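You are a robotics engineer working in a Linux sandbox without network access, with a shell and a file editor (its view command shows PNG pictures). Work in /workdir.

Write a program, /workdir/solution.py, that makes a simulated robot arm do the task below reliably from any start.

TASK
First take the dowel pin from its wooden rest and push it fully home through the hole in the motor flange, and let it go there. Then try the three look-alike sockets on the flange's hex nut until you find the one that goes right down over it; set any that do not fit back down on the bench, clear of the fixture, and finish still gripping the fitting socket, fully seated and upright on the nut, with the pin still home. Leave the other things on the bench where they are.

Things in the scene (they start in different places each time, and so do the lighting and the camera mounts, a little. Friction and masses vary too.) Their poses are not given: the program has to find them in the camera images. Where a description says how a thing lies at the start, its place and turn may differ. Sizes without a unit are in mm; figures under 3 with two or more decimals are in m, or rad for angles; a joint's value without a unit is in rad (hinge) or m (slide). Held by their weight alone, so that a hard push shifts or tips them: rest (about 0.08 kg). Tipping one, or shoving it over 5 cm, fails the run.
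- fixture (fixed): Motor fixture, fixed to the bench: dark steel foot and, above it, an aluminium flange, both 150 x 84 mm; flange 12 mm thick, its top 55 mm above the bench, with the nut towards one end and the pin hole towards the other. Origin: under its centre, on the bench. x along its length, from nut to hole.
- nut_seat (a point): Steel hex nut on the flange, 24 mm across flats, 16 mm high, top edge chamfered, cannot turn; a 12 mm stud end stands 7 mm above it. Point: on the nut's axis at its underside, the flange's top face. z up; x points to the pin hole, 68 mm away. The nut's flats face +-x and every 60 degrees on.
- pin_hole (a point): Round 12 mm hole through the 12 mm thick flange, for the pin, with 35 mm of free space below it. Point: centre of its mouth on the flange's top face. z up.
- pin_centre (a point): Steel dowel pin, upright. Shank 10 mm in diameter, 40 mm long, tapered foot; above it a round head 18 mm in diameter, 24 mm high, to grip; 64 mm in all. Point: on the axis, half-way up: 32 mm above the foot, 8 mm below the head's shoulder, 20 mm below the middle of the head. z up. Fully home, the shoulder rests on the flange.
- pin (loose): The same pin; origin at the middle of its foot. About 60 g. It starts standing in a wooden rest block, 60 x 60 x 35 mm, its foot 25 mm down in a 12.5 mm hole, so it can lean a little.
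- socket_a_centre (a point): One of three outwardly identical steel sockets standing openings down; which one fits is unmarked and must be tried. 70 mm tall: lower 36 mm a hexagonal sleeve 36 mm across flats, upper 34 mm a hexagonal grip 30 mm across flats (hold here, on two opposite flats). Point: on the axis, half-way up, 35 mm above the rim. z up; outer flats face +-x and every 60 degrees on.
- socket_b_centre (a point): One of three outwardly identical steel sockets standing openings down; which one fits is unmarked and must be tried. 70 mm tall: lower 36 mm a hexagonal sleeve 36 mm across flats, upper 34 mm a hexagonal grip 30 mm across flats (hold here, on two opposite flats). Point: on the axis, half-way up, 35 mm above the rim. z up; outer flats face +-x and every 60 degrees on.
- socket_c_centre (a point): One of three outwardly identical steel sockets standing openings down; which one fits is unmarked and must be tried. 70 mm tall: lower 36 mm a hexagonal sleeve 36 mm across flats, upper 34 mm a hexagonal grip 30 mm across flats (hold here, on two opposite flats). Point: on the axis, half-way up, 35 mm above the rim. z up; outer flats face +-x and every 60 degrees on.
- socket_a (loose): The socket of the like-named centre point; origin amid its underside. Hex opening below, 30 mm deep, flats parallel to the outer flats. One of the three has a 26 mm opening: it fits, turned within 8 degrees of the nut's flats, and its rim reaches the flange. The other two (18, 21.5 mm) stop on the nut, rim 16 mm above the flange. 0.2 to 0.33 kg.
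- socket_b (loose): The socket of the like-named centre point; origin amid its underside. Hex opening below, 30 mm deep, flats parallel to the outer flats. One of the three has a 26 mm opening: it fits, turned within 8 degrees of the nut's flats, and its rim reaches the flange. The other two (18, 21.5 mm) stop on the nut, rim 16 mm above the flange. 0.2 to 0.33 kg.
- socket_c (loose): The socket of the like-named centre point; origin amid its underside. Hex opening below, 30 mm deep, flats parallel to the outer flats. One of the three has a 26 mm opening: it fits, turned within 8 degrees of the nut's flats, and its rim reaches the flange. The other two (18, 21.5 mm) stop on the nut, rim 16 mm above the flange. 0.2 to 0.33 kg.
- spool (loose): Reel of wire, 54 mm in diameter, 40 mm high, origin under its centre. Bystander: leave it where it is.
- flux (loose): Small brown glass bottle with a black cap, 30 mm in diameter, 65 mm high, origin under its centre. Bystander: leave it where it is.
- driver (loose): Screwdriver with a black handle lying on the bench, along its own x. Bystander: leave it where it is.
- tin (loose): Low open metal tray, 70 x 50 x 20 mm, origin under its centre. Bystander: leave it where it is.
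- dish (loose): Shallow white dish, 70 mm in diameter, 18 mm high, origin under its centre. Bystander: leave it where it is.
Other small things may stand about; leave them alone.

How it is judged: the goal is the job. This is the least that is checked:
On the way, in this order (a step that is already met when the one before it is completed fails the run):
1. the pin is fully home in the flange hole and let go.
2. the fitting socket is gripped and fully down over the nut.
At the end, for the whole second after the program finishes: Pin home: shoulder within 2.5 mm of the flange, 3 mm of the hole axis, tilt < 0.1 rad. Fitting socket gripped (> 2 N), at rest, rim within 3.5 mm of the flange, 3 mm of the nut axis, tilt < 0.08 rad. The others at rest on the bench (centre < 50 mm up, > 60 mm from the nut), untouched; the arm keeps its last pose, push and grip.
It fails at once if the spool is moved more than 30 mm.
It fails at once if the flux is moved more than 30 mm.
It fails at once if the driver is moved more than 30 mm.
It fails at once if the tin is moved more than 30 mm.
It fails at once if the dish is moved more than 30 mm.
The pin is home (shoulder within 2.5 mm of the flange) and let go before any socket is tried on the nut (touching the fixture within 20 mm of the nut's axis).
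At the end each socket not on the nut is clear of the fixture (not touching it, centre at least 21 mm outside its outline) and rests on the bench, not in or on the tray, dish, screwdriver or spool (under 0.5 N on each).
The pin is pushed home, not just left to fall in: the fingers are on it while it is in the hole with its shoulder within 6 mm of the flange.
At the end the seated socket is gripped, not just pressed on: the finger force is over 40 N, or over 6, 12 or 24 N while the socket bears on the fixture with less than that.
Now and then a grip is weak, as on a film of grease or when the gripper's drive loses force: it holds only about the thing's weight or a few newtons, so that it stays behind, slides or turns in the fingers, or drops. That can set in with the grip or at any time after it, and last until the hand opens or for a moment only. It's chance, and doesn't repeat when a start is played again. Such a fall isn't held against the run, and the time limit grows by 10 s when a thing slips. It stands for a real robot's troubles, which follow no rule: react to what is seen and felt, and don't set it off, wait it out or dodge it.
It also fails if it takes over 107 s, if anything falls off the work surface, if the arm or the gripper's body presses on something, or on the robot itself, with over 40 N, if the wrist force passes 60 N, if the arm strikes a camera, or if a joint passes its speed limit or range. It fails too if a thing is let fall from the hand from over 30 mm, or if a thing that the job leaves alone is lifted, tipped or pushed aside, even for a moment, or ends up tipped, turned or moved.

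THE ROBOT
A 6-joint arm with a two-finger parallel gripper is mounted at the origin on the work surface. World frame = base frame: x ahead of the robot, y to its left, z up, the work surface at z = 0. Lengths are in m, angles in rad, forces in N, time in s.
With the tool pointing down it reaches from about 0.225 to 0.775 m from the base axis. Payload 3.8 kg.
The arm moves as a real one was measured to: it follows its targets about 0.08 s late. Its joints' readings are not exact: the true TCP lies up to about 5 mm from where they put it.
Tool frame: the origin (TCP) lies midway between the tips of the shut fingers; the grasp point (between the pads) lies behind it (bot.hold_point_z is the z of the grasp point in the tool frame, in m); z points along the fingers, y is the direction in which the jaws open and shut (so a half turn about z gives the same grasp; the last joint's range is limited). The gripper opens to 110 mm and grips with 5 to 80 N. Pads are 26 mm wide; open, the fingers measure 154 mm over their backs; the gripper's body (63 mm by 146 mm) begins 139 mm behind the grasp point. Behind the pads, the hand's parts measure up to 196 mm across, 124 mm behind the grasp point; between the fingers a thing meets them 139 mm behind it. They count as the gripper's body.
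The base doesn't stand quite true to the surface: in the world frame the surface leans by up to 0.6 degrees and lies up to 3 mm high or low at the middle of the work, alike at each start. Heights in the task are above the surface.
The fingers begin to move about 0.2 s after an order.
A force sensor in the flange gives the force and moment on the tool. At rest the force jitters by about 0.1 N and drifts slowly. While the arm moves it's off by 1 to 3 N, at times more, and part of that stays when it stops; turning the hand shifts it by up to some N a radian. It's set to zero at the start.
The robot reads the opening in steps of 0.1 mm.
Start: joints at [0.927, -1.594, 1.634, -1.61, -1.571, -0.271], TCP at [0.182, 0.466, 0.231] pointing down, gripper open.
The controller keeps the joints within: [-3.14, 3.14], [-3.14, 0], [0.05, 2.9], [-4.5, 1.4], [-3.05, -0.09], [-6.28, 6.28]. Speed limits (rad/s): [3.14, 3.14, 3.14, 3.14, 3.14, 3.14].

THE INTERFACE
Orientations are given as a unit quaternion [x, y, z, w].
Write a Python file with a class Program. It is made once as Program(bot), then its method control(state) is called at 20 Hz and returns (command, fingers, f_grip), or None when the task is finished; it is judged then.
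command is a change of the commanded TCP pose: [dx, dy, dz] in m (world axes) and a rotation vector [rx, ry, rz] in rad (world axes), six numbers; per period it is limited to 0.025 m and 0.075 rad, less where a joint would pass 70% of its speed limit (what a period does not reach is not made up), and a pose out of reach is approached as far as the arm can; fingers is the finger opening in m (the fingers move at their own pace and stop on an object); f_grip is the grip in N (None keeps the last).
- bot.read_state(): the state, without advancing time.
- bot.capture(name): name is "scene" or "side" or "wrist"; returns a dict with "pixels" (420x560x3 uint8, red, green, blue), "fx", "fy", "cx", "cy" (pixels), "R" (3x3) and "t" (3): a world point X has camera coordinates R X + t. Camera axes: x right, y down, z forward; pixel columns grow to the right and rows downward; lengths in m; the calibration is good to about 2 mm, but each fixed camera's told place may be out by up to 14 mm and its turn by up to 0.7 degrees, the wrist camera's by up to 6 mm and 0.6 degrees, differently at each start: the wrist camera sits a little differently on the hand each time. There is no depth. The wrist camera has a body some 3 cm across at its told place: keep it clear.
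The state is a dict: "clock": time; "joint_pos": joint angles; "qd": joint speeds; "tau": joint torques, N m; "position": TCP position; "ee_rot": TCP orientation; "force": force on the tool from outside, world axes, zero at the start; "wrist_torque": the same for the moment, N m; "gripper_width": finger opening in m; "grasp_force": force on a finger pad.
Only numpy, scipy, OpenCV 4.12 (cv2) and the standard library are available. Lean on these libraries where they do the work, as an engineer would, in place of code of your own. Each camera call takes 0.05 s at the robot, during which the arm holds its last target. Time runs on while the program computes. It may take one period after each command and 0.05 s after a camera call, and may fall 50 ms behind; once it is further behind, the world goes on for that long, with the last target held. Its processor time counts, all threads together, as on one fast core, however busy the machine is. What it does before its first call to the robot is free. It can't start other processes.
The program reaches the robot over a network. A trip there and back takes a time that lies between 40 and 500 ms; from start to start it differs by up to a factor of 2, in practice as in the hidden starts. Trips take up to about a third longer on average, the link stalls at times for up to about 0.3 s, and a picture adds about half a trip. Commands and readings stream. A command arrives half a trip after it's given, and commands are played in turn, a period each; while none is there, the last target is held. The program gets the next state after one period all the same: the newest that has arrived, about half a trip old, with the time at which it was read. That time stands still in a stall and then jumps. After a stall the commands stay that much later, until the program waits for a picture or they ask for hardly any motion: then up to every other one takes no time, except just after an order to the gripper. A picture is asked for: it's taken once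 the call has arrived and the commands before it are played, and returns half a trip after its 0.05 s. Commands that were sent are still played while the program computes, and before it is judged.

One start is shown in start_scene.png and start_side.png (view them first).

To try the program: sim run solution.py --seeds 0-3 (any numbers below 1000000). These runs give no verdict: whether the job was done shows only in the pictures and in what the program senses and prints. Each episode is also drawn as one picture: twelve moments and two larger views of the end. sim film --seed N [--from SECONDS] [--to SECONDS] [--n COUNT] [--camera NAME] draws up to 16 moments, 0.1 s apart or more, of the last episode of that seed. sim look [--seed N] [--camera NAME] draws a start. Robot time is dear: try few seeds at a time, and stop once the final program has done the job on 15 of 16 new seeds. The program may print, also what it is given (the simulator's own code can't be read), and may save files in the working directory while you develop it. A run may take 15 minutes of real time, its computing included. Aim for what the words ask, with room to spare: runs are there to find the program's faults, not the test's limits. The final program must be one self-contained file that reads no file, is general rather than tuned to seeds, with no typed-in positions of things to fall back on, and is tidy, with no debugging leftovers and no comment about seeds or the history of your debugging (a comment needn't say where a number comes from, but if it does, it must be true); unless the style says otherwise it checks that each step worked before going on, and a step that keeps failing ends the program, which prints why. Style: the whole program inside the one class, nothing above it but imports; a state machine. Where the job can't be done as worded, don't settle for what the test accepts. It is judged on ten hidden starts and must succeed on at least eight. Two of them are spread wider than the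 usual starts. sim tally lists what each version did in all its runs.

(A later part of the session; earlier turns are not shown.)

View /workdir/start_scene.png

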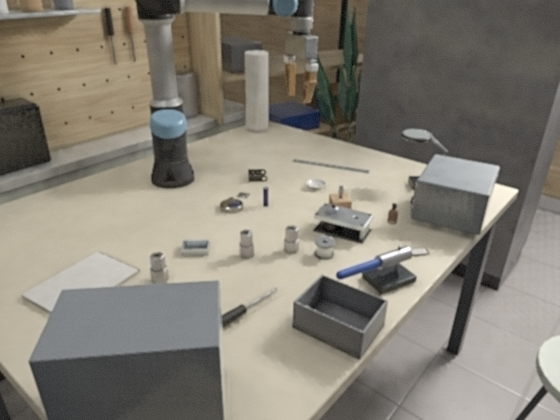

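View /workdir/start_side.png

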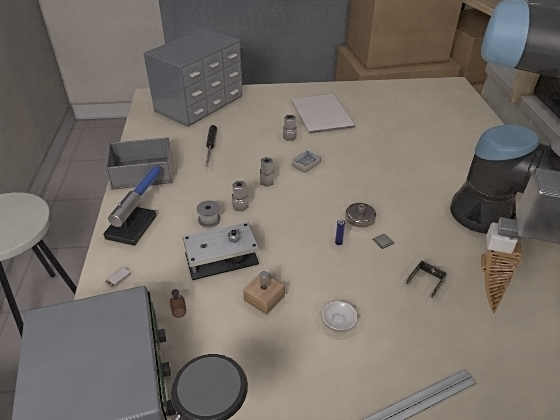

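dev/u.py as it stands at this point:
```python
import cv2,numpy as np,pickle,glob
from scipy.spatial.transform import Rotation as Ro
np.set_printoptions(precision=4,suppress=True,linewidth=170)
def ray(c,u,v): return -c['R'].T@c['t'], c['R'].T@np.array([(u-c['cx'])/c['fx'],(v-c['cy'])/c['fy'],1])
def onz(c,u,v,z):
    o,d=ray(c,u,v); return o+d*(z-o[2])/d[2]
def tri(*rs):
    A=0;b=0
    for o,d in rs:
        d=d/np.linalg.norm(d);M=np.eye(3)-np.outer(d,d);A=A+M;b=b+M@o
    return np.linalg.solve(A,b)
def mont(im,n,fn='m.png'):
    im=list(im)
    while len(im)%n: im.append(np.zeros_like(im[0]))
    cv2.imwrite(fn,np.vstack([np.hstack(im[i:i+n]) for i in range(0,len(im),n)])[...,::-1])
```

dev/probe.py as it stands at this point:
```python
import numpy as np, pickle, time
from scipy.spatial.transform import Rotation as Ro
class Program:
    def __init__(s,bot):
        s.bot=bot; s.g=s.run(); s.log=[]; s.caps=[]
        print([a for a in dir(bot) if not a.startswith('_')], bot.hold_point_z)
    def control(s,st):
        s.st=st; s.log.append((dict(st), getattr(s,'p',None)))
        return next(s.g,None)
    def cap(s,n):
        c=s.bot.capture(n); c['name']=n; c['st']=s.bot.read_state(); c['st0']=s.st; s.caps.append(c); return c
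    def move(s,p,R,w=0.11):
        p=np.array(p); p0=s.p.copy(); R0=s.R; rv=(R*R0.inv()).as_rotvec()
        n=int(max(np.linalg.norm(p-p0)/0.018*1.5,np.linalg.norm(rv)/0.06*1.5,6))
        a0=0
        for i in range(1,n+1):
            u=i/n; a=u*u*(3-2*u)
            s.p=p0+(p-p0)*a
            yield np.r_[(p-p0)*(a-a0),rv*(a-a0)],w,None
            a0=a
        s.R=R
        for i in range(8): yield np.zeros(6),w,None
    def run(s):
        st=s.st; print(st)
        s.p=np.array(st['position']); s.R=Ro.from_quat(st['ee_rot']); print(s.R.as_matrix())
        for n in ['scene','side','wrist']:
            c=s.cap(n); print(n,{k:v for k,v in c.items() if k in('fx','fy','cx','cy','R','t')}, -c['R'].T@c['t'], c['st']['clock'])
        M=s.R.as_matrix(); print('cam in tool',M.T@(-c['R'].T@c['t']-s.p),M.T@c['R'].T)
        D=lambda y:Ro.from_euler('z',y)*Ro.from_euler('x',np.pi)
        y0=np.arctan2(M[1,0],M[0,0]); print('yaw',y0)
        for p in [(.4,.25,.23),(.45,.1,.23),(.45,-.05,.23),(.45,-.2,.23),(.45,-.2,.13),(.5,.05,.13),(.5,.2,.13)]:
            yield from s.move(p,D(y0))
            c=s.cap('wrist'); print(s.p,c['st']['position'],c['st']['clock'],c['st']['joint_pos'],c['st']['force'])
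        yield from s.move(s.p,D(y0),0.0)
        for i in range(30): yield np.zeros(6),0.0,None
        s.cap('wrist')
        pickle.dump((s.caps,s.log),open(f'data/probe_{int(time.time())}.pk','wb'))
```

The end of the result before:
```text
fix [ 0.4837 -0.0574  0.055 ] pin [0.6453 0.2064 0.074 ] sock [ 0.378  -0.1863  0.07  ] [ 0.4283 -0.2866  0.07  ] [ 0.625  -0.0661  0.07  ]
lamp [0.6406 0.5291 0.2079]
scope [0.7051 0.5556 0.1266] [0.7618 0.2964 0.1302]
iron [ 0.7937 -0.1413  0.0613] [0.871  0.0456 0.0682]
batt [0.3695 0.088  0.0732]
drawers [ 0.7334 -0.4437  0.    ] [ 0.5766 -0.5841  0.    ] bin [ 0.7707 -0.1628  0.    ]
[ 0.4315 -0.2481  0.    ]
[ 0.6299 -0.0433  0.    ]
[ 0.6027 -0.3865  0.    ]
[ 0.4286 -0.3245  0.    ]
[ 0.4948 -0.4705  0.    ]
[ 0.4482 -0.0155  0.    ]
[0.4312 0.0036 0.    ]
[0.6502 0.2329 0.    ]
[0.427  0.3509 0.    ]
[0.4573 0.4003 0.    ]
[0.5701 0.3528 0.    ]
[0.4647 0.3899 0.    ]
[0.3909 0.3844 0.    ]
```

```bash
cd /workdir; python3 - <<'E'
s=open('dev/probe.py').read()
i=s.index("        for p in [(.4,.25")
s=s[:i]+'''        def view(X,yaw,d,tilt=(0,0),off=(-.04,0),w=0.11):
            R=D(yaw)*Ro.from_rotvec([tilt[0],tilt[1],0])
            yield from s.move(np.array(X)-R.apply([off[0],off[1],d]),R,w)
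            s.cap('wrist')
        for y in (.22,0,-.22):
            yield from s.move((.46,y,.33),D(-np.pi)); s.cap('wrist')
        F=(.4837,-.0574,.055)
        for a in [(-np.pi,.07),(-np.pi+.8,.07),(-1.57,.07),(-1.57,.16),(-1.57,.16,(0,0),(-.08,.1)),(-1.57,.16,(0,0),(-.08,-.12)),(-1.57,.1,(.35,0)),(-1.57,.1,(-.35,0)),(-1.57,.1,(0,.35)),(-1.57,.1,(0,-.3)),(-1.57,.05,(0,0),(-.04,0),.06),(-.8,.07,(0,0),(-.04,0),.03),(0,.07,(0,0),(-.04,0),.018),(0,.07,(0,0),(-.04,0),.0)]:
            yield from view(F,*a)
        for X in [(.378,-.1863,.07),(.4283,-.2866,.07),(.625,-.0661,.07),(.6453,.2064,.074)]:
            yield from view(X,-1.2,.04,off=(-.0,0),w=.06)
        pickle.dump((s.caps,s.log),open(f'data/cal0.pk','wb'))
'''
open('dev/probe2.py','w').write(s)
E
sim run dev/probe2.py --seeds 0 | tail -3; cd dev;  python3 -c "
from u import *
caps,log=pickle.load(open('../data/cal0.pk','rb'))
mont([c['pixels'] for c in caps[3:15]],3,'../m.png');mont([c['pixels'] for c in caps[15:]],3,'../m2.png')"
```

View /workdir/m.png

View /workdir/m2.png

```text
    yaw -1.9435846535803871
seed 0 drawn, picture: /workdir/pics/film_2_0.png
1 run
```

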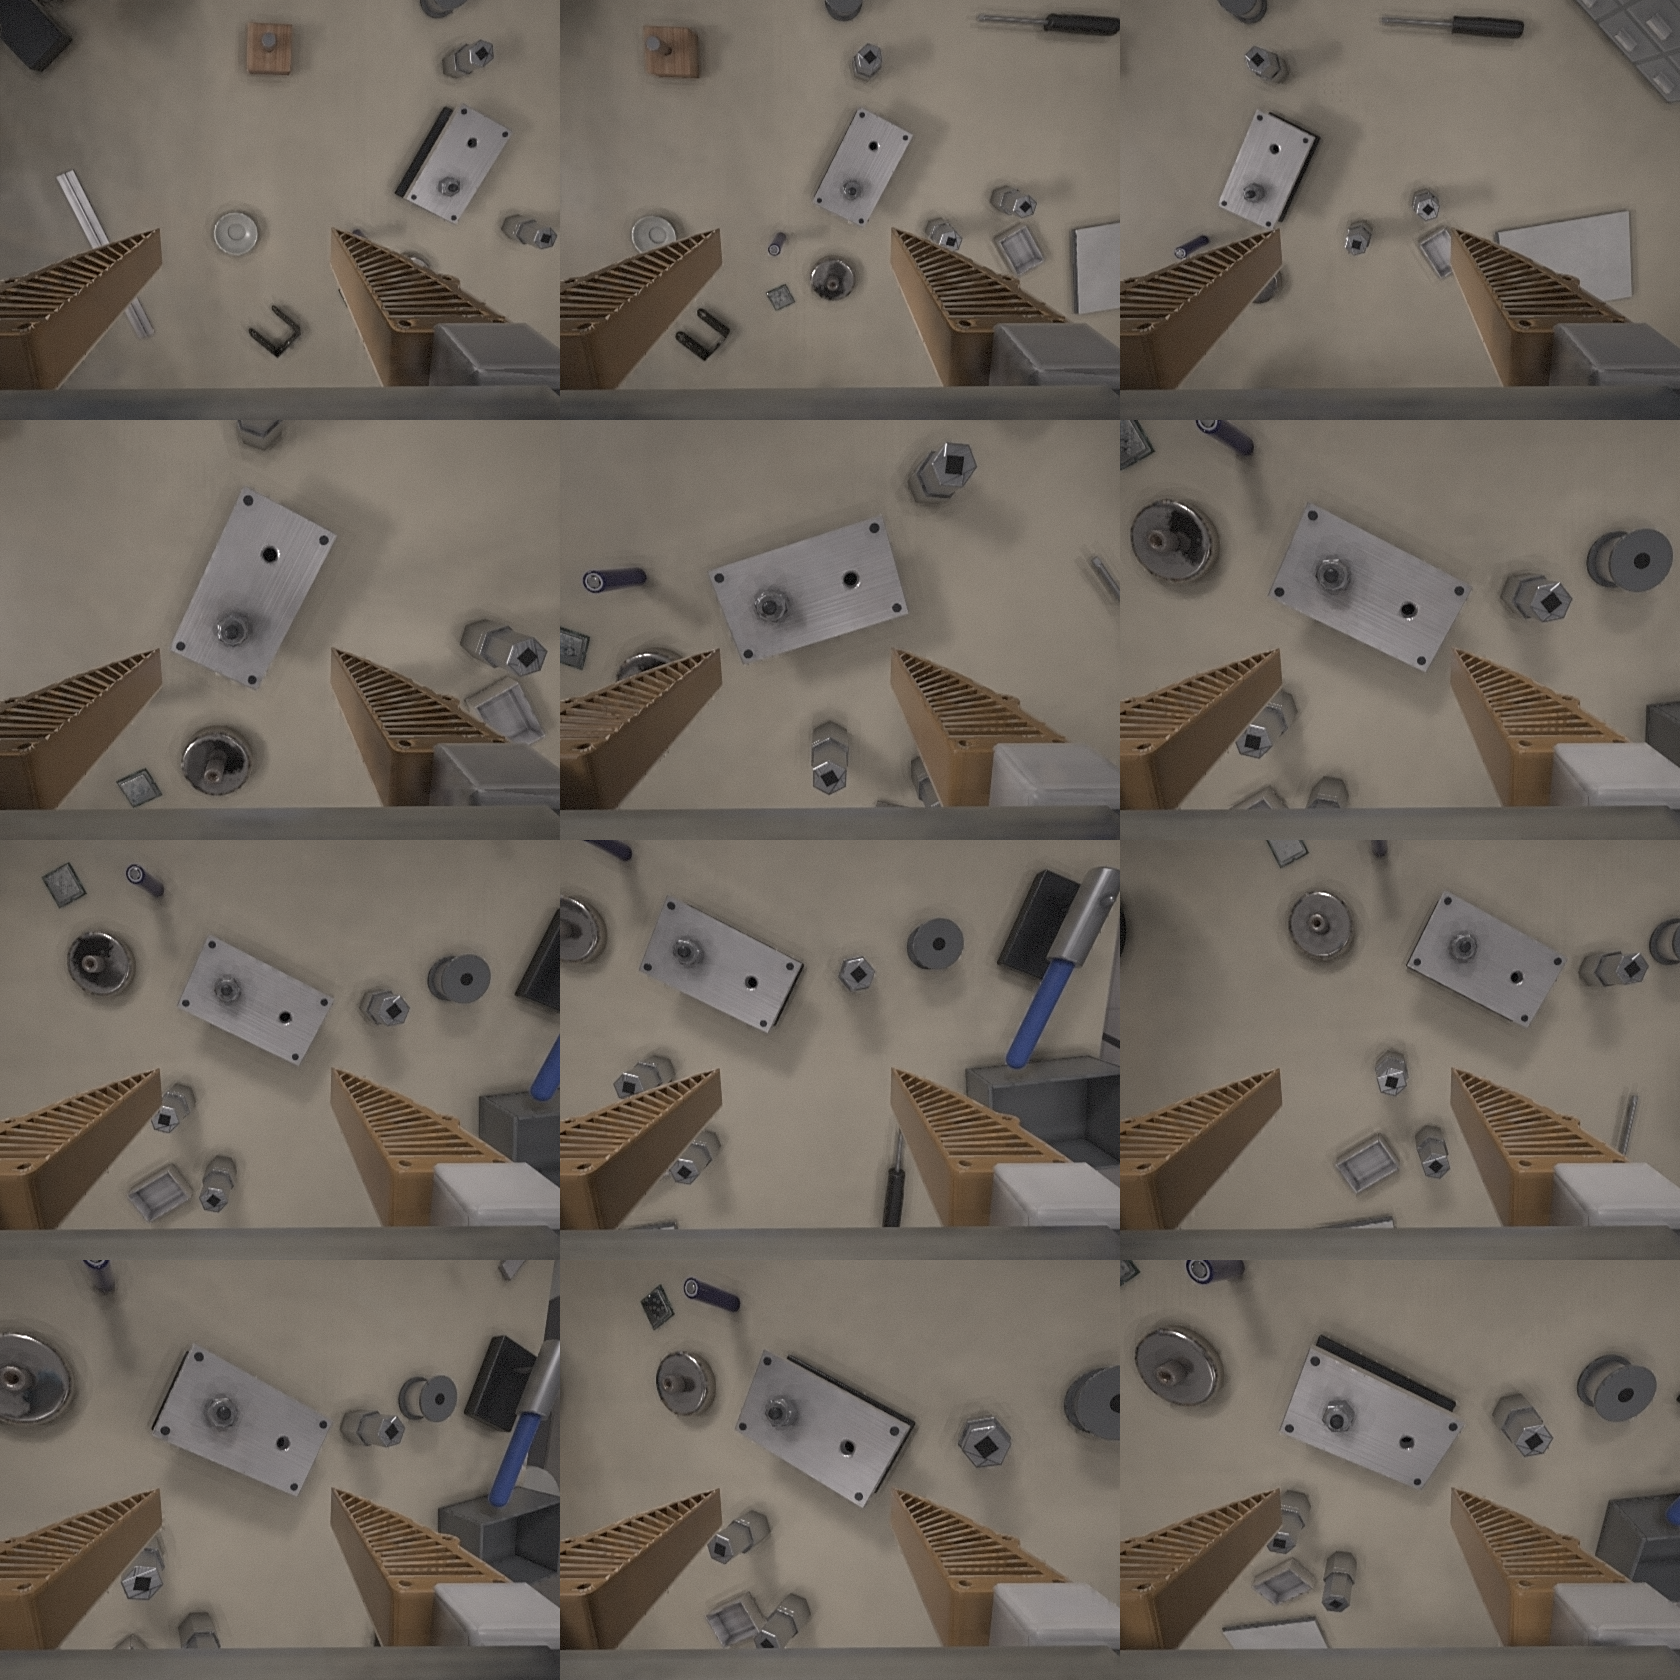

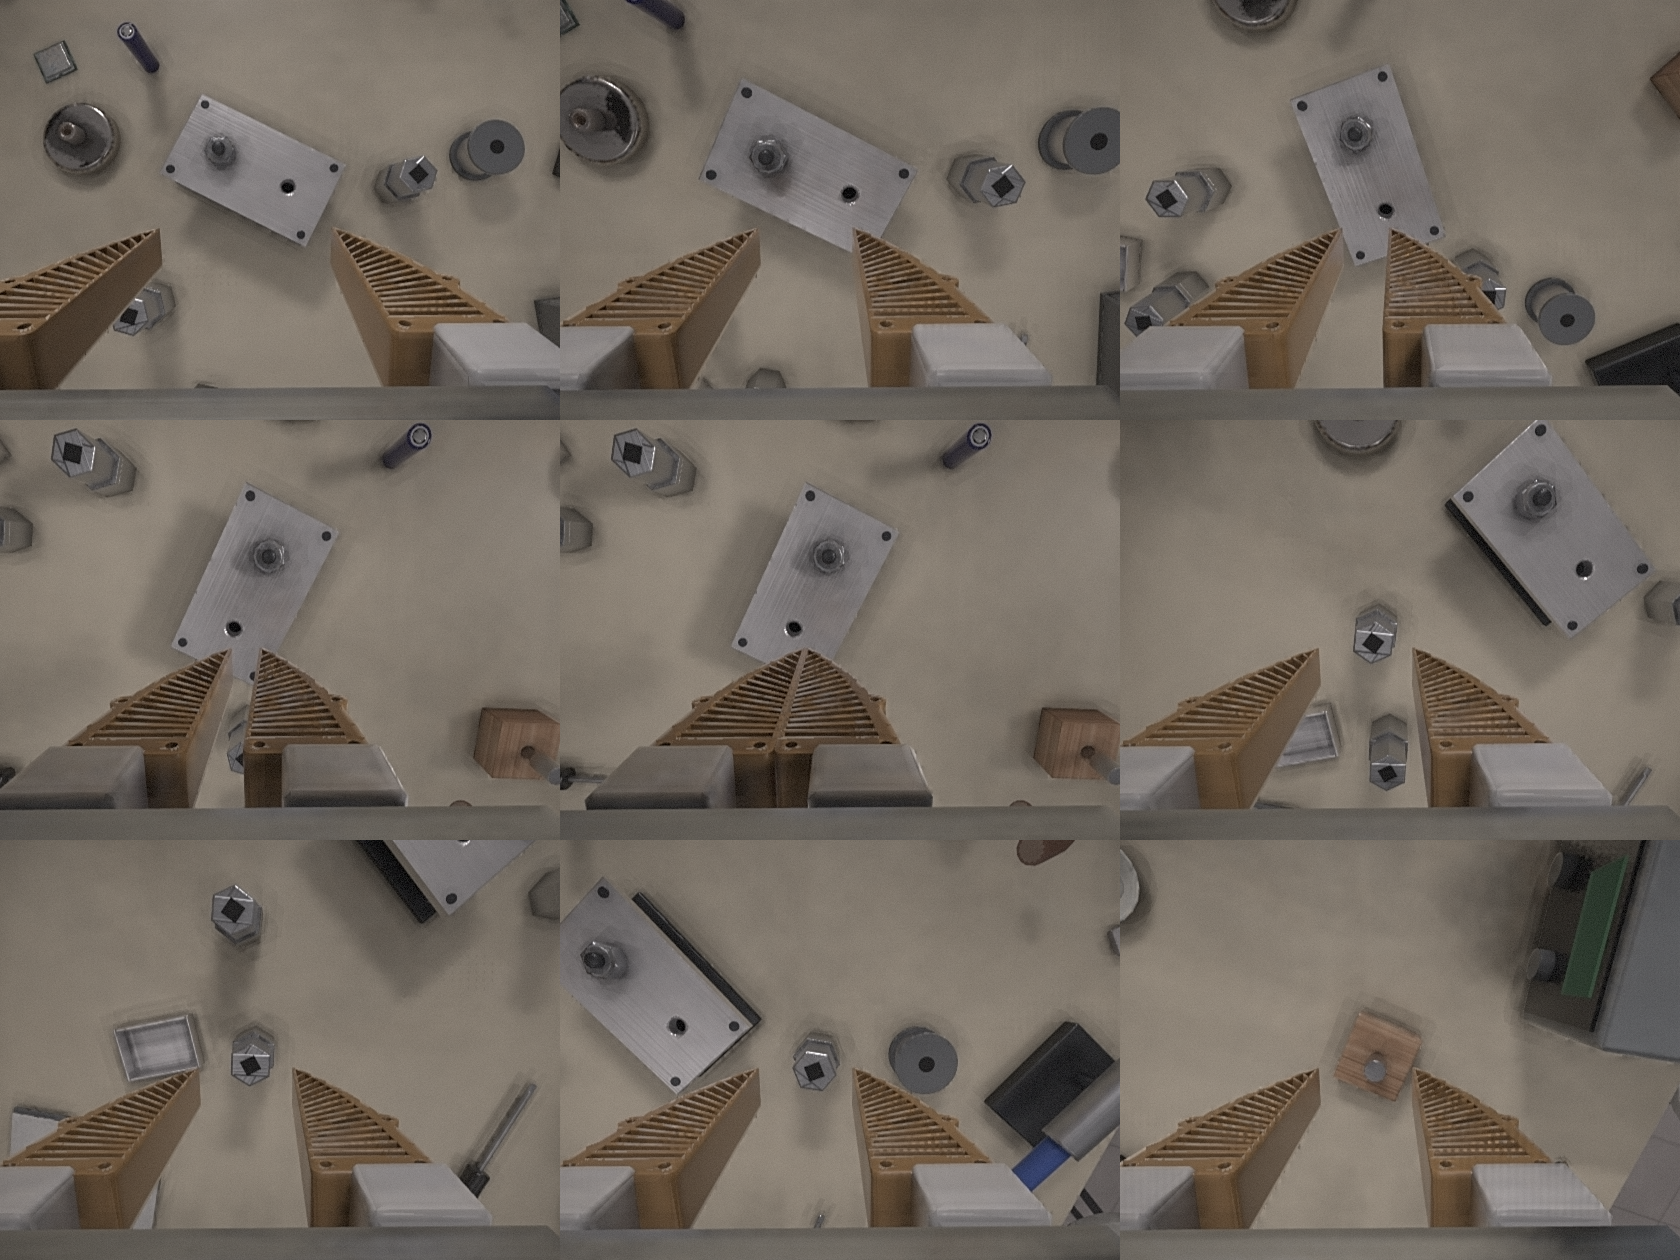

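```bash
cd /workdir/dev; cat > ba.py <<'E'
from u import *
from scipy.optimize import least_squares
caps,log=pickle.load(open('../data/cal0.pk','rb'))
caps=[c for c in caps if c['name']=='wrist']
def proj(c,X):
    Y=X@c['R'].T+c['t']; return Y[...,:2]/Y[...,2:]*c['fx']+[c['cx'],c['cy']]
def patch(c,X,r,res):
    g=np.arange(-r,r+res/2,res); P=np.stack(list(np.meshgrid(g,g))+[np.zeros((len(g),)*2)],-1)+X
    uv=proj(c,P).astype('f4')
    return cv2.remap(c['pixels'].astype('f4'),uv[...,0],uv[...,1],cv2.INTER_CUBIC,borderMode=cv2.BORDER_CONSTANT),P
def blob(c,X,rad,search=.009):
    X=np.array(X)
    im,P=patch(c,X,search+.008,.0005); g=im.mean(-1)
    k=cv2.GaussianBlur(g,(0,0),rad/.0005*.6)-cv2.GaussianBlur(g,(0,0),rad/.0005*1.2)
    k[np.linalg.norm(P-X,axis=-1)>search]=1e3
    X=P.reshape(-1,3)[k.argmin()]
    for it in range(3):
        im,P=patch(c,X,rad+.004,.00025); g=im.mean(-1); d=np.linalg.norm(P-X,axis=-1)
        lo=np.median(g[d<rad*.5]); ring=(d>rad+.0015)&(d<rad+.003); hi=np.median(g[ring])
        w=np.clip(((hi-g)/(hi-lo)-.25)*2,0,1)*(d<rad+.002)
        X=(P*w[...,None]).sum((0,1))/w.sum()
    ok=lo<.65*hi and np.percentile(g[ring],3)>.75*hi and (im[ring][:,0]/(im[ring][:,2]+1)).max()<1.2
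    return X,ok,np.sqrt(w.sum()/np.pi)*.25
c=caps[6]
W=[onz(c,u,v,.055) for u,v in [(192,95),(161,173),(301,240),(339,171),(288,190)]]
W+= [onz(caps[3],306,205,.07),onz(caps[3],237,244,.07),onz(caps[3],137,60,.07)]
obs=[]
for i,c in enumerate(caps):
    for j,X in enumerate(W):
        if j==4: continue
        uv=proj(c,X)
        if not(12<uv[0]<548 and 12<uv[1]<380): continue
        Y,ok,r=blob(c,X,.004 if j<4 else .0075)
        if ok and (j>4 or 3<r<4.6) and (j<4 or 6<r<8): obs.append((i,j,*proj(c,Y),r))
obs=np.array(obs); print(len(obs),[ (j,(obs[:,1]==j).sum(),obs[obs[:,1]==j,4].mean().round(2)) for j in (0,1,2,3,5,6,7)])
I=obs[:,0].astype(int);J=obs[:,1].astype(int)
Q=np.array([c['st']['joint_pos'] for c in caps])
TP=np.array([c['st']['position'] for c in caps]);TR=Ro.from_quat([c['st']['ee_rot'] for c in caps]).as_matrix()
CP=np.array([TR[i].T@(-c['R'].T@c['t']-TP[i]) for i,c in enumerate(caps)]);CR=np.array([TR[i].T@c['R'].T for i,c in enumerate(caps)])
print('told cam in tool spread',CP.std(0),CR.std(0).max(),CP[0])
def fk(q):
    d=[.1625,0,0,.1333,.0997,.0996];a=[0,-.425,-.3922,0,0,0];al=[np.pi/2,0,0,np.pi/2,-np.pi/2,0]
    T=np.diag([-1.,-1,1,1]);out=[]
    for i in range(6):
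        out.append(T); c,s=np.cos(q[i]),np.sin(q[i]);ca,sa=np.cos(al[i]),np.sin(al[i])
        T=T@np.array([[c,-s*ca,s*sa,a[i]*c],[s,c*ca,-c*sa,a[i]*s],[0,sa,ca,d[i]],[0,0,0,1]])
    return out+[T]
FK=np.array([fk(q) for q in Q]); print([ (np.linalg.inv(FK[i,6])@np.r_[TP[i],1]) for i in (0,5,11)])
c0=caps[0]
def model(p,use):
    he,intr,dq,X=p[:6],p[6:10]*use[0],p[10:16]*use[1],p[16:].reshape(-1,3)
    w=np.einsum('nij,i->nj',FK[:,:6,:3,2],dq); dp=np.einsum('nij,i->nj',np.cross(FK[:,:6,:3,2],TP[:,None]-FK[:,:6,:3,3]),dq)
    R=Ro.from_rotvec(w).as_matrix()@TR; P=TP+dp
    Rc=R@(CR[0]@Ro.from_rotvec(he[3:]).as_matrix()); Pc=P+R@(CP[0]+he[:3])
    Y=np.einsum('nji,nj->ni',Rc[I],X[J]-Pc[I]); n=Y[:,:2]/Y[:,2:]
    n=n*(1+intr[1]*(n**2).sum(1,keepdims=True))
    return n*c0['fx']*(1+intr[0])+[c0['cx'],c0['cy']]+intr[2:]*353-obs[:,2:4]
if __name__=='__main__':
  for use in [(np.zeros(4),0),(np.array([1,1,0,0]),0),(np.zeros(4),1),(np.array([1,1,0,0]),1),(np.ones(4),1)]:
    p0=np.r_[np.zeros(16),np.ravel(W)]
    r=least_squares(lambda p:np.r_[model(p,use).ravel(),(p-p0)*np.r_[[5]*10,[20]*6,[1]*24]],p0,loss='soft_l1',f_scale=.3,x_scale=.001)
    e=model(r.x,use);print(use,'rms',e.std(),'med',np.median(abs(e)),'\n he',r.x[:6]*1e3,'intr',r.x[6:10],'dq',r.x[10:16]*1e3)
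    X=r.x[16:].reshape(-1,3);print([np.linalg.norm(X[a]-X[b]).round(5) for a,b in[(0,1),(1,2),(2,3),(3,0)]],X[:,2])
  for i in range(len(caps)): print(i,(I==i).sum(),e[I==i].mean(0) if (I==i).any() else '',e[I==i].std(0) if (I==i).any() else '')
  pickle.dump(r.x,open('bax.pk','wb'))
E
python3 ba.py 2>&1 | grep -v Warn
```

```text
92 [(0, np.int64(19), np.float64(3.86)), (1, np.int64(18), np.float64(3.92)), (2, np.int64(19), np.float64(3.83)), (3, np.int64(17), np.float64(3.96)), (5, np.int64(5), np.float64(6.79)), (6, np.int64(4), np.float64(7.08)), (7, np.int64(10), np.float64(7.01))]
told cam in tool spread [0. 0. 0.] 3.886953164711607e-05 [-0.069  -0.022  -0.2211]
[array([-0.0006, -0.0003,  0.2412,  1.    ]), array([-0.0001, -0.0007,  0.2411,  1.    ]), array([ 0.0002, -0.0006,  0.2412,  1.    ])]
(array([0., 0., 0., 0.]), 0) rms 0.3822021038079454 med 0.24668597163973516 
 he [-1.419   2.111   1.2503  4.3341  4.1416 22.6749] intr [-0.  0.  0.  0.] dq [-0.  0. -0. -0. -0. -0.]
[np.float64(0.06752), np.float64(0.13219), np.float64(0.06761), np.float64(0.13216)] [0.0534 0.0534 0.052  0.0522 0.055  0.0667 0.0675 0.0657]
(array([1, 1, 0, 0]), 0) rms 0.35143897943986063 med 0.2075242224280771 
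 he [-1.6382  1.8999 -1.4553  5.3149  3.3961 22.649 ] intr [ 0.008   0.0041 -0.     -0.    ] dq [ 0.  0.  0.  0. -0.  0.]
[np.float64(0.06756), np.float64(0.13225), np.float64(0.06761), np.float64(0.13227)] [0.0534 0.0533 0.052  0.052  0.055  0.0663 0.0673 0.0657]
(array([0., 0., 0., 0.]), 1) rms 0.10707040874372692 med 0.030322886880291833 
 he [-2.2998  1.7714  1.1897  2.5468  3.4687 20.3572] intr [ 0.  0. -0.  0.] dq [-0.242   2.658  -4.5544 -3.3484  0.6143  1.2101]
[np.float64(0.06798), np.float64(0.13299), np.float64(0.06799), np.float64(0.13302)] [0.0523 0.0521 0.0517 0.052  0.055  0.0661 0.0661 0.0663]
(array([1, 1, 0, 0]), 1) rms 0.10685753505138777 med 0.02929837006167446 
 he [-2.3034  1.7666  1.2699  2.4905  3.4595 20.3667] intr [-0.0002 -0.0002 -0.     -0.    ] dq [-0.2356  2.5849 -4.545  -3.3724  0.6339  1.1803]
[np.float64(0.06798), np.float64(0.13299), np.float64(0.06799), np.float64(0.13302)] [0.0523 0.0521 0.0517 0.052  0.055  0.0662 0.0662 0.0664]
(array([1., 1., 1., 1.]), 1) rms 0.10531393845076885 med 0.03151061245195308 
 he [-2.3215  1.6999  1.3116  2.6772  3.9156 20.3966] intr [-0.0003 -0.0001  0.0007 -0.0003] dq [-0.0839  1.7645 -4.3215 -3.4823  0.6486  1.2037]
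[np.float64(0.06798), np.float64(0.13298), np.float64(0.06799), np.float64(0.13302)] [0.0525 0.0523 0.0521 0.0523 0.055  0.0664 0.0664 0.0667]
0 0  
1 4 [-0.0043  0.047 ] [0.0445 0.0513]
2 5 [-0.0151 -0.0198] [0.0443 0.0453]
3 6 [ 0.0188 -0.0367] [0.0494 0.037 ]
4 4 [ 0.0155 -0.0009] [0.0362 0.0341]
5 5 [ 0.0031 -0.0315] [0.0272 0.0441]
6 5 [-0.0338  0.0687] [0.0186 0.0311]
7 5 [0.0152 0.0273] [0.0219 0.0133]
8 5 [-0.0009 -0.0261] [0.044 0.031]
9 6 [-0.0064 -0.0626] [0.0361 0.0681]
10 5 [0.0067 0.0885] [0.0434 0.0788]
11 6 [0.0133 0.1633] [0.0286 0.4676]
12 6 [-0.0346  0.0052] [0.0982 0.03  ]
13 5 [-0.0441 -0.0239] [0.0525 0.0681]
14 4 [0.0189 0.0055] [0.0318 0.0453]
15 5 [0.0461 0.041 ] [0.0772 0.0626]
16 3 [ 0.0192 -0.0065] [0.0391 0.0185]
17 3 [ 0.0118 -0.0162] [0.0314 0.0354]
18 5 [-0.003  -0.0316] [0.0377 0.0511]
19 2 [-0.0429 -0.0264] [0.0141 0.0159]
20 3 [ 0.0116 -0.0195] [0.0273 0.0177]
21 0
```

```bash
cd /workdir/dev; cat > geo.py <<'E'
from ba import *
p0=np.r_[np.zeros(16),np.ravel(W)];use=(np.zeros(4),1)
p=least_squares(lambda p:np.r_[model(p,use).ravel(),(p-p0)*np.r_[[5]*10,[5]*5,500,[1]*24]],p0,loss='cauchy',f_scale=.15,x_scale=.001).x
he,dq,X=p[:6],p[10:16],p[16:].reshape(-1,3);print(he*1e3,dq*1e3)
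w=np.einsum('nij,i->nj',FK[:,:6,:3,2],dq); dp=np.einsum('nij,i->nj',np.cross(FK[:,:6,:3,2],TP[:,None]-FK[:,:6,:3,3]),dq)
R=Ro.from_rotvec(w).as_matrix()@TR; P=TP+dp
CRt=CR[0]@Ro.from_rotvec(he[3:]).as_matrix();CPt=CP[0]+he[:3]
Rc=R@CRt; Pc=P+R@CPt
ex=X[2]+X[3]-X[0]-X[1];ex/=np.linalg.norm(ex);ey=X[0]+X[3]-X[1]-X[2];ey-=ex*(ex@ey);ey/=np.linalg.norm(ey);F=np.c_[ex,ey,np.cross(ex,ey)];O=X[:4].mean(0)
print(F,O,(X-O)@F)
cf=[dict(c,R=Rc[i].T@F,t=Rc[i].T@(O-Pc[i])) for i,c in enumerate(caps)]
ct=[dict(c,R=CRt.T,t=-CRt.T@CPt) for c in caps]
if __name__=='__main__':
  out=[]
  for x,z in [(.036,-.0005),(-.032,.0225)]:
    for i in (3,4,5,10,13,16):
        im,_=patch(cf[i],np.array([x,0,z]),.02,.000143); im=np.clip(im*1.4,0,255).astype('u1')[:280,:280].copy()
        cv2.circle(im,(140,140),42,(255,0,0),1);cv2.drawMarker(im,(140,140),(0,255,0));out.append(im)
  for i in (0,5,13,14,15,19):
    w=caps[i]['st']['gripper_width'];print(w)
    for s in (1,-1):
        uv=proj(ct[i],np.array([-.013,s*w/2,0]));im=cv2.resize(cv2.getRectSubPix(caps[i]['pixels'],(40,40),tuple(uv+[0,8])),(280,280),interpolation=cv2.INTER_CUBIC)
        im=cv2.convertScaleAbs(im,alpha=1.4)
        for Y in ([-.013,s*w/2,0],[.013,s*w/2,0],[-.013,s*w/2,-.04]):
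            q=(proj(ct[i],np.array(Y))-uv-[0,8])*7+139.5; cv2.circle(im,tuple(q.round().astype(int)),3,(0,255,0),1)
        out.append(im)
  mont(out,6,'../m.png')
  for i in range(3,17): print(i,blob(cf[i],[.036,0,-.0005],.006,.002),blob(cf[i],[-.032,0,.0225],.005,.002)[0])
E
python3 geo.py 2>&1 | grep -v Warn
```

View /workdir/m.png

```text
92 [(0, np.int64(19), np.float64(3.86)), (1, np.int64(18), np.float64(3.92)), (2, np.int64(19), np.float64(3.83)), (3, np.int64(17), np.float64(3.96)), (5, np.int64(5), np.float64(6.79)), (6, np.int64(4), np.float64(7.08)), (7, np.int64(10), np.float64(7.01))]
told cam in tool spread [0. 0. 0.] 3.886953164711607e-05 [-0.069  -0.022  -0.2211]
[array([-0.0006, -0.0003,  0.2412,  1.    ]), array([-0.0001, -0.0007,  0.2411,  1.    ]), array([ 0.0002, -0.0006,  0.2412,  1.    ])]
[-2.2667  1.6983  1.1918  2.5949  3.2669 21.5293] [-1.0451  3.2516 -4.8572 -3.2966  0.6224  0.0014]
[[ 0.8833  0.4689  0.0009]
 [-0.4689  0.8832 -0.0043]
 [-0.0028  0.0034  1.    ]] [ 0.4855 -0.0582  0.0518] [[-0.0665  0.034  -0.    ]
 [-0.0665 -0.034   0.    ]
 [ 0.0665 -0.034  -0.    ]
 [ 0.0665  0.034   0.    ]
 [ 0.0337 -0.0013  0.0033]
 [ 0.058  -0.2287  0.015 ]
 [-0.0331 -0.1607  0.0146]
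 [ 0.134   0.0591  0.0145]]
0.11043300000000002
0.11004000000000001
0.11004000000000001
0.059998
0.029999
0.059998
3 (array([ 0.0363, -0.    , -0.0005]), np.True_, np.float32(6.2549834)) [-0.0291 -0.0022  0.0225]
4 (array([ 0.0364,  0.0001, -0.0005]), np.True_, np.float32(6.283978)) [-0.0291 -0.0014  0.0225]
5 (array([ 0.0363,  0.0003, -0.0005]), np.True_, np.float32(6.2309346)) [-0.0303 -0.0001  0.0225]
6 (array([ 0.0362,  0.0005, -0.0005]), np.True_, np.float32(6.2691216)) [-0.0306  0.0002  0.0225]
7 (array([ 0.0362,  0.0005, -0.0005]), np.True_, np.float32(6.208886)) [-0.0304 -0.0001  0.0225]
8 (array([ 0.0369,  0.0005, -0.0005]), np.True_, np.float32(6.125209)) [-0.0291  0.0003  0.0225]
9 (array([ 0.036 ,  0.    , -0.0005]), np.True_, np.float32(6.2033634)) [-0.0318 -0.0014  0.0225]
10 (array([ 0.0358,  0.0002, -0.0005]), np.True_, np.float32(6.403953)) [-0.0324 -0.0007  0.0225]
11 (array([ 0.0368,  0.0007, -0.0005]), np.True_, np.float32(6.102467)) [-0.0295  0.0011  0.0225]
12 (array([ 0.0361,  0.0006, -0.0005]), np.True_, np.float32(6.8320127)) [-0.0317  0.0021  0.0225]
13 (array([ 0.0364, -0.0001, -0.0005]), np.True_, np.float32(6.13403)) [-0.0295 -0.0017  0.0225]
14 (array([ 0.0362,  0.0004, -0.0005]), np.True_, np.float32(6.115268)) [-0.0299 -0.0004  0.0225]
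15 (array([ 0.036 ,  0.0004, -0.0005]), np.True_, np.float32(6.014561)) [-0.031  -0.      0.0225]
16 (array([ 0.0359,  0.0001, -0.0005]), np.True_, np.float32(6.141199)) [-0.0308 -0.0005  0.0225]
```

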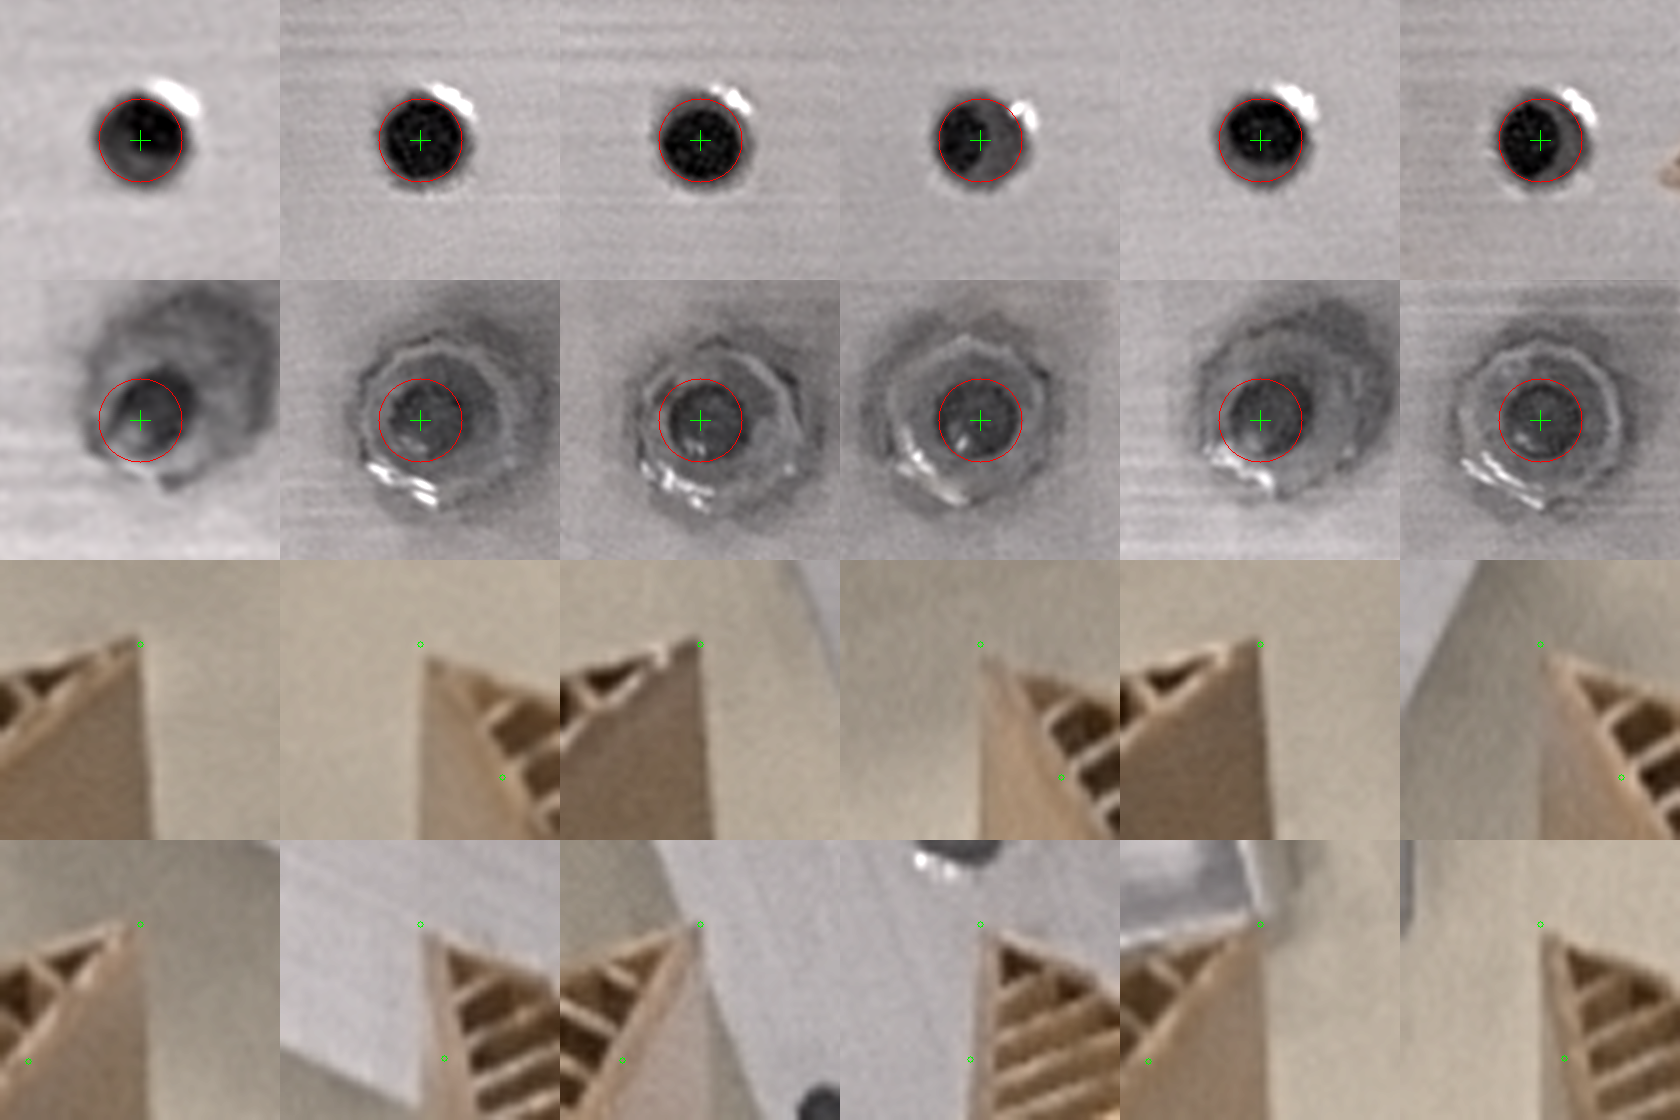

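```bash
cd /workdir/dev; cat > cov.py <<'E'
from u import *
from scipy.optimize import least_squares
def fk(q):
    d=[.1625,0,0,.1333,.0997,.0996+.2412];a=[0,-.425,-.3922,0,0,0];al=[np.pi/2,0,0,np.pi/2,-np.pi/2,0]
    T=np.diag([-1.,-1,1,1]);out=[]
    for i in range(6):
        out.append(T); c,s=np.cos(q[i]),np.sin(q[i]);ca,sa=np.cos(al[i]),np.sin(al[i])
        T=T@np.array([[c,-s*ca,s*sa,a[i]*c],[s,c*ca,-c*sa,a[i]*s],[0,sa,ca,d[i]],[0,0,0,1]])
    return np.array(out+[T])
q0=np.array([0.9267,-1.594296,1.633812,-1.610304,-1.5708,-0.271308]);T0=fk(q0)[6];print(T0)
R0=Ro.from_quat([-5.63820159e-01,8.25897589e-01,0,0]).as_matrix();OFF=T0[:3,:3].T@R0;print(OFF)
def ik(p,R):
    f=lambda q:np.r_[fk(q)[6,:3,3]-p,Ro.from_matrix(fk(q)[6,:3,:3]@OFF@R.T).as_rotvec()]
    return least_squares(f,[0,-1.6,1.6,-1.6,-1.57,-np.arctan2(R[1,0],R[0,0])-np.pi+.01]).x
D=lambda y,t=(0,0):(Ro.from_euler('z',y)*Ro.from_euler('x',np.pi)*Ro.from_rotvec([*t,0])).as_matrix()
CP=np.array([-.069,-.022,-.221]);CR=np.array([[0,.978,.208],[-1,0,0],[0,-.208,.978]])
def true(p,R,F,dq):
    return p+dq@np.cross(F[:6,:3,2],p-F[:6,:3,3]),Ro.from_rotvec(dq@F[:6,:3,2]).as_matrix()@R
O=np.array([.53,.05,.055]);S=np.array([[a*.0665,b*.034,0] for a in(1,-1) for b in (1,-1)])
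def V(yaw,d,t=(0,0),off=(-.05,0),X=O):
    R=D(yaw,t);return X-R@[*off,d],R
def ana(name,views):
    views=[(np.array(p),R,fk(ik(p,R))) for p,R in views]
    def see(x,v,X):
        P,R=true(*v,x[6:12]);Y=(X-P-R@(CP+x[:3]))@(R@CR@Ro.from_rotvec(x[3:6]).as_matrix());return Y[...,:2]/Y[...,2:]*353
    def f(x): return np.ravel([see(x,v,O+x[12:15]+Ro.from_rotvec(x[15:]).apply(S)) for v in views])
    jac=lambda f:np.array([(f(np.eye(18)[i]*1e-6)-f(np.zeros(18)))/1e-6 for i in range(18)]).T
    J=jac(f)/.07;C=np.linalg.inv(J.T@J+np.diag(1/np.r_[[.003]*3,[.005]*3,[1e-4,.004,.004,.004,.006,.015],[1]*3,.006,.006,1]**2))
    out=[]
    for yaw in(-1.57,-2.6,-.5):
        p=O+[-.03,0,.04];v=(p,D(yaw),fk(ik(p,D(yaw))))
        def g(x):
            P,R=true(*v,x[6:12]);return np.r_[P-O-x[12:15],Ro.from_matrix(R@v[1].T).as_rotvec()-x[15:]]
        G=jac(g);out.append(np.sqrt(np.diag(G@C@G.T))*1e3)
    p=np.array([.5,-.35,.04]);v=(p,D(-1.57),fk(ik(p,D(-1.57))))
    G=jac(lambda x:true(*v,x[6:12])[0]-x[12:15]-Ro.from_rotvec(x[15:]).apply(p-O))
    print(name,'\n',np.array(out).round(2),'far',np.sqrt(np.diag(G@C@G.T))*1e3,'cam',np.sqrt(np.diag(C)[:6])*1e3)
sv=[((.49,y,.36),D(-np.pi)) for y in(.28,.03,-.22)]
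ana('a',sv+[V(-np.pi,.07),V(-1.57,.07)])
ana('b',sv+[V(-np.pi,.08,(.4,0)),V(-1.57,.08,(-.3,0)),V(-1.57,.05)])
ana('c',sv+[V(-np.pi,.08,(0,.35)),V(-2.2,.08,(-.35,0)),V(-1.1,.08,(.35,0)),V(-1.57,.05)])
ana('d',sv+[V(-np.pi,.08,(.35,0)),V(-2.,.08,(0,-.3)),V(-.8,.08,(0,.3)),V(-1.57,.05)])
ana('e',sv+[V(-np.pi,.06,(0,0)),V(-2.1,.08,(0,.4)),V(-.8,.06,(0,-.3)),V(-1.57,.05)])
E
python3 cov.py
```

```text
[[ 0.9313 -0.3642 -0.      0.1826]
 [-0.3642 -0.9313 -0.      0.4652]
 [ 0.      0.     -1.      0.2311]
 [ 0.      0.      0.      1.    ]]
[[ 0. -1. -0.]
 [ 1.  0. -0.]
 [ 0. -0.  1.]]
a 
 [[0.09 0.11 3.   1.7  1.7  4.72]
 [0.09 0.11 3.   1.7  1.7  4.72]
 [0.09 0.11 3.   1.7  1.7  4.72]] far [0.3462 0.2436 3.0673] cam [0.4693 0.4057 3.     1.5341 1.3541 4.6109]
b 
 [[0.1  0.11 0.22 1.22 0.8  4.72]
 [0.1  0.11 0.22 1.22 0.8  4.72]
 [0.1  0.11 0.22 1.22 0.8  4.72]] far [0.1701 0.1887 0.4837] cam [0.2274 0.3687 0.1994 0.6183 1.0813 4.6106]
c 
 [[0.05 0.05 0.1  1.07 0.84 4.72]
 [0.05 0.05 0.1  1.07 0.84 4.72]
 [0.05 0.05 0.1  1.07 0.84 4.72]] far [0.1401 0.1309 0.435 ] cam [0.1808 0.3351 0.0986 0.5572 1.0225 4.6097]
d 
 [[0.04 0.03 0.13 1.1  0.67 4.72]
 [0.04 0.03 0.13 1.1  0.67 4.72]
 [0.04 0.03 0.13 1.1  0.67 4.72]] far [0.1223 0.1057 0.4684] cam [0.2094 0.3318 0.1199 0.6365 0.9982 4.6096]
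e 
 [[0.06 0.04 0.11 1.07 0.73 4.72]
 [0.06 0.04 0.11 1.07 0.73 4.72]
 [0.06 0.04 0.11 1.07 0.73 4.72]] far [0.1187 0.0697 0.4436] cam [0.1922 0.3339 0.0955 0.5143 1.0179 4.6097]
```

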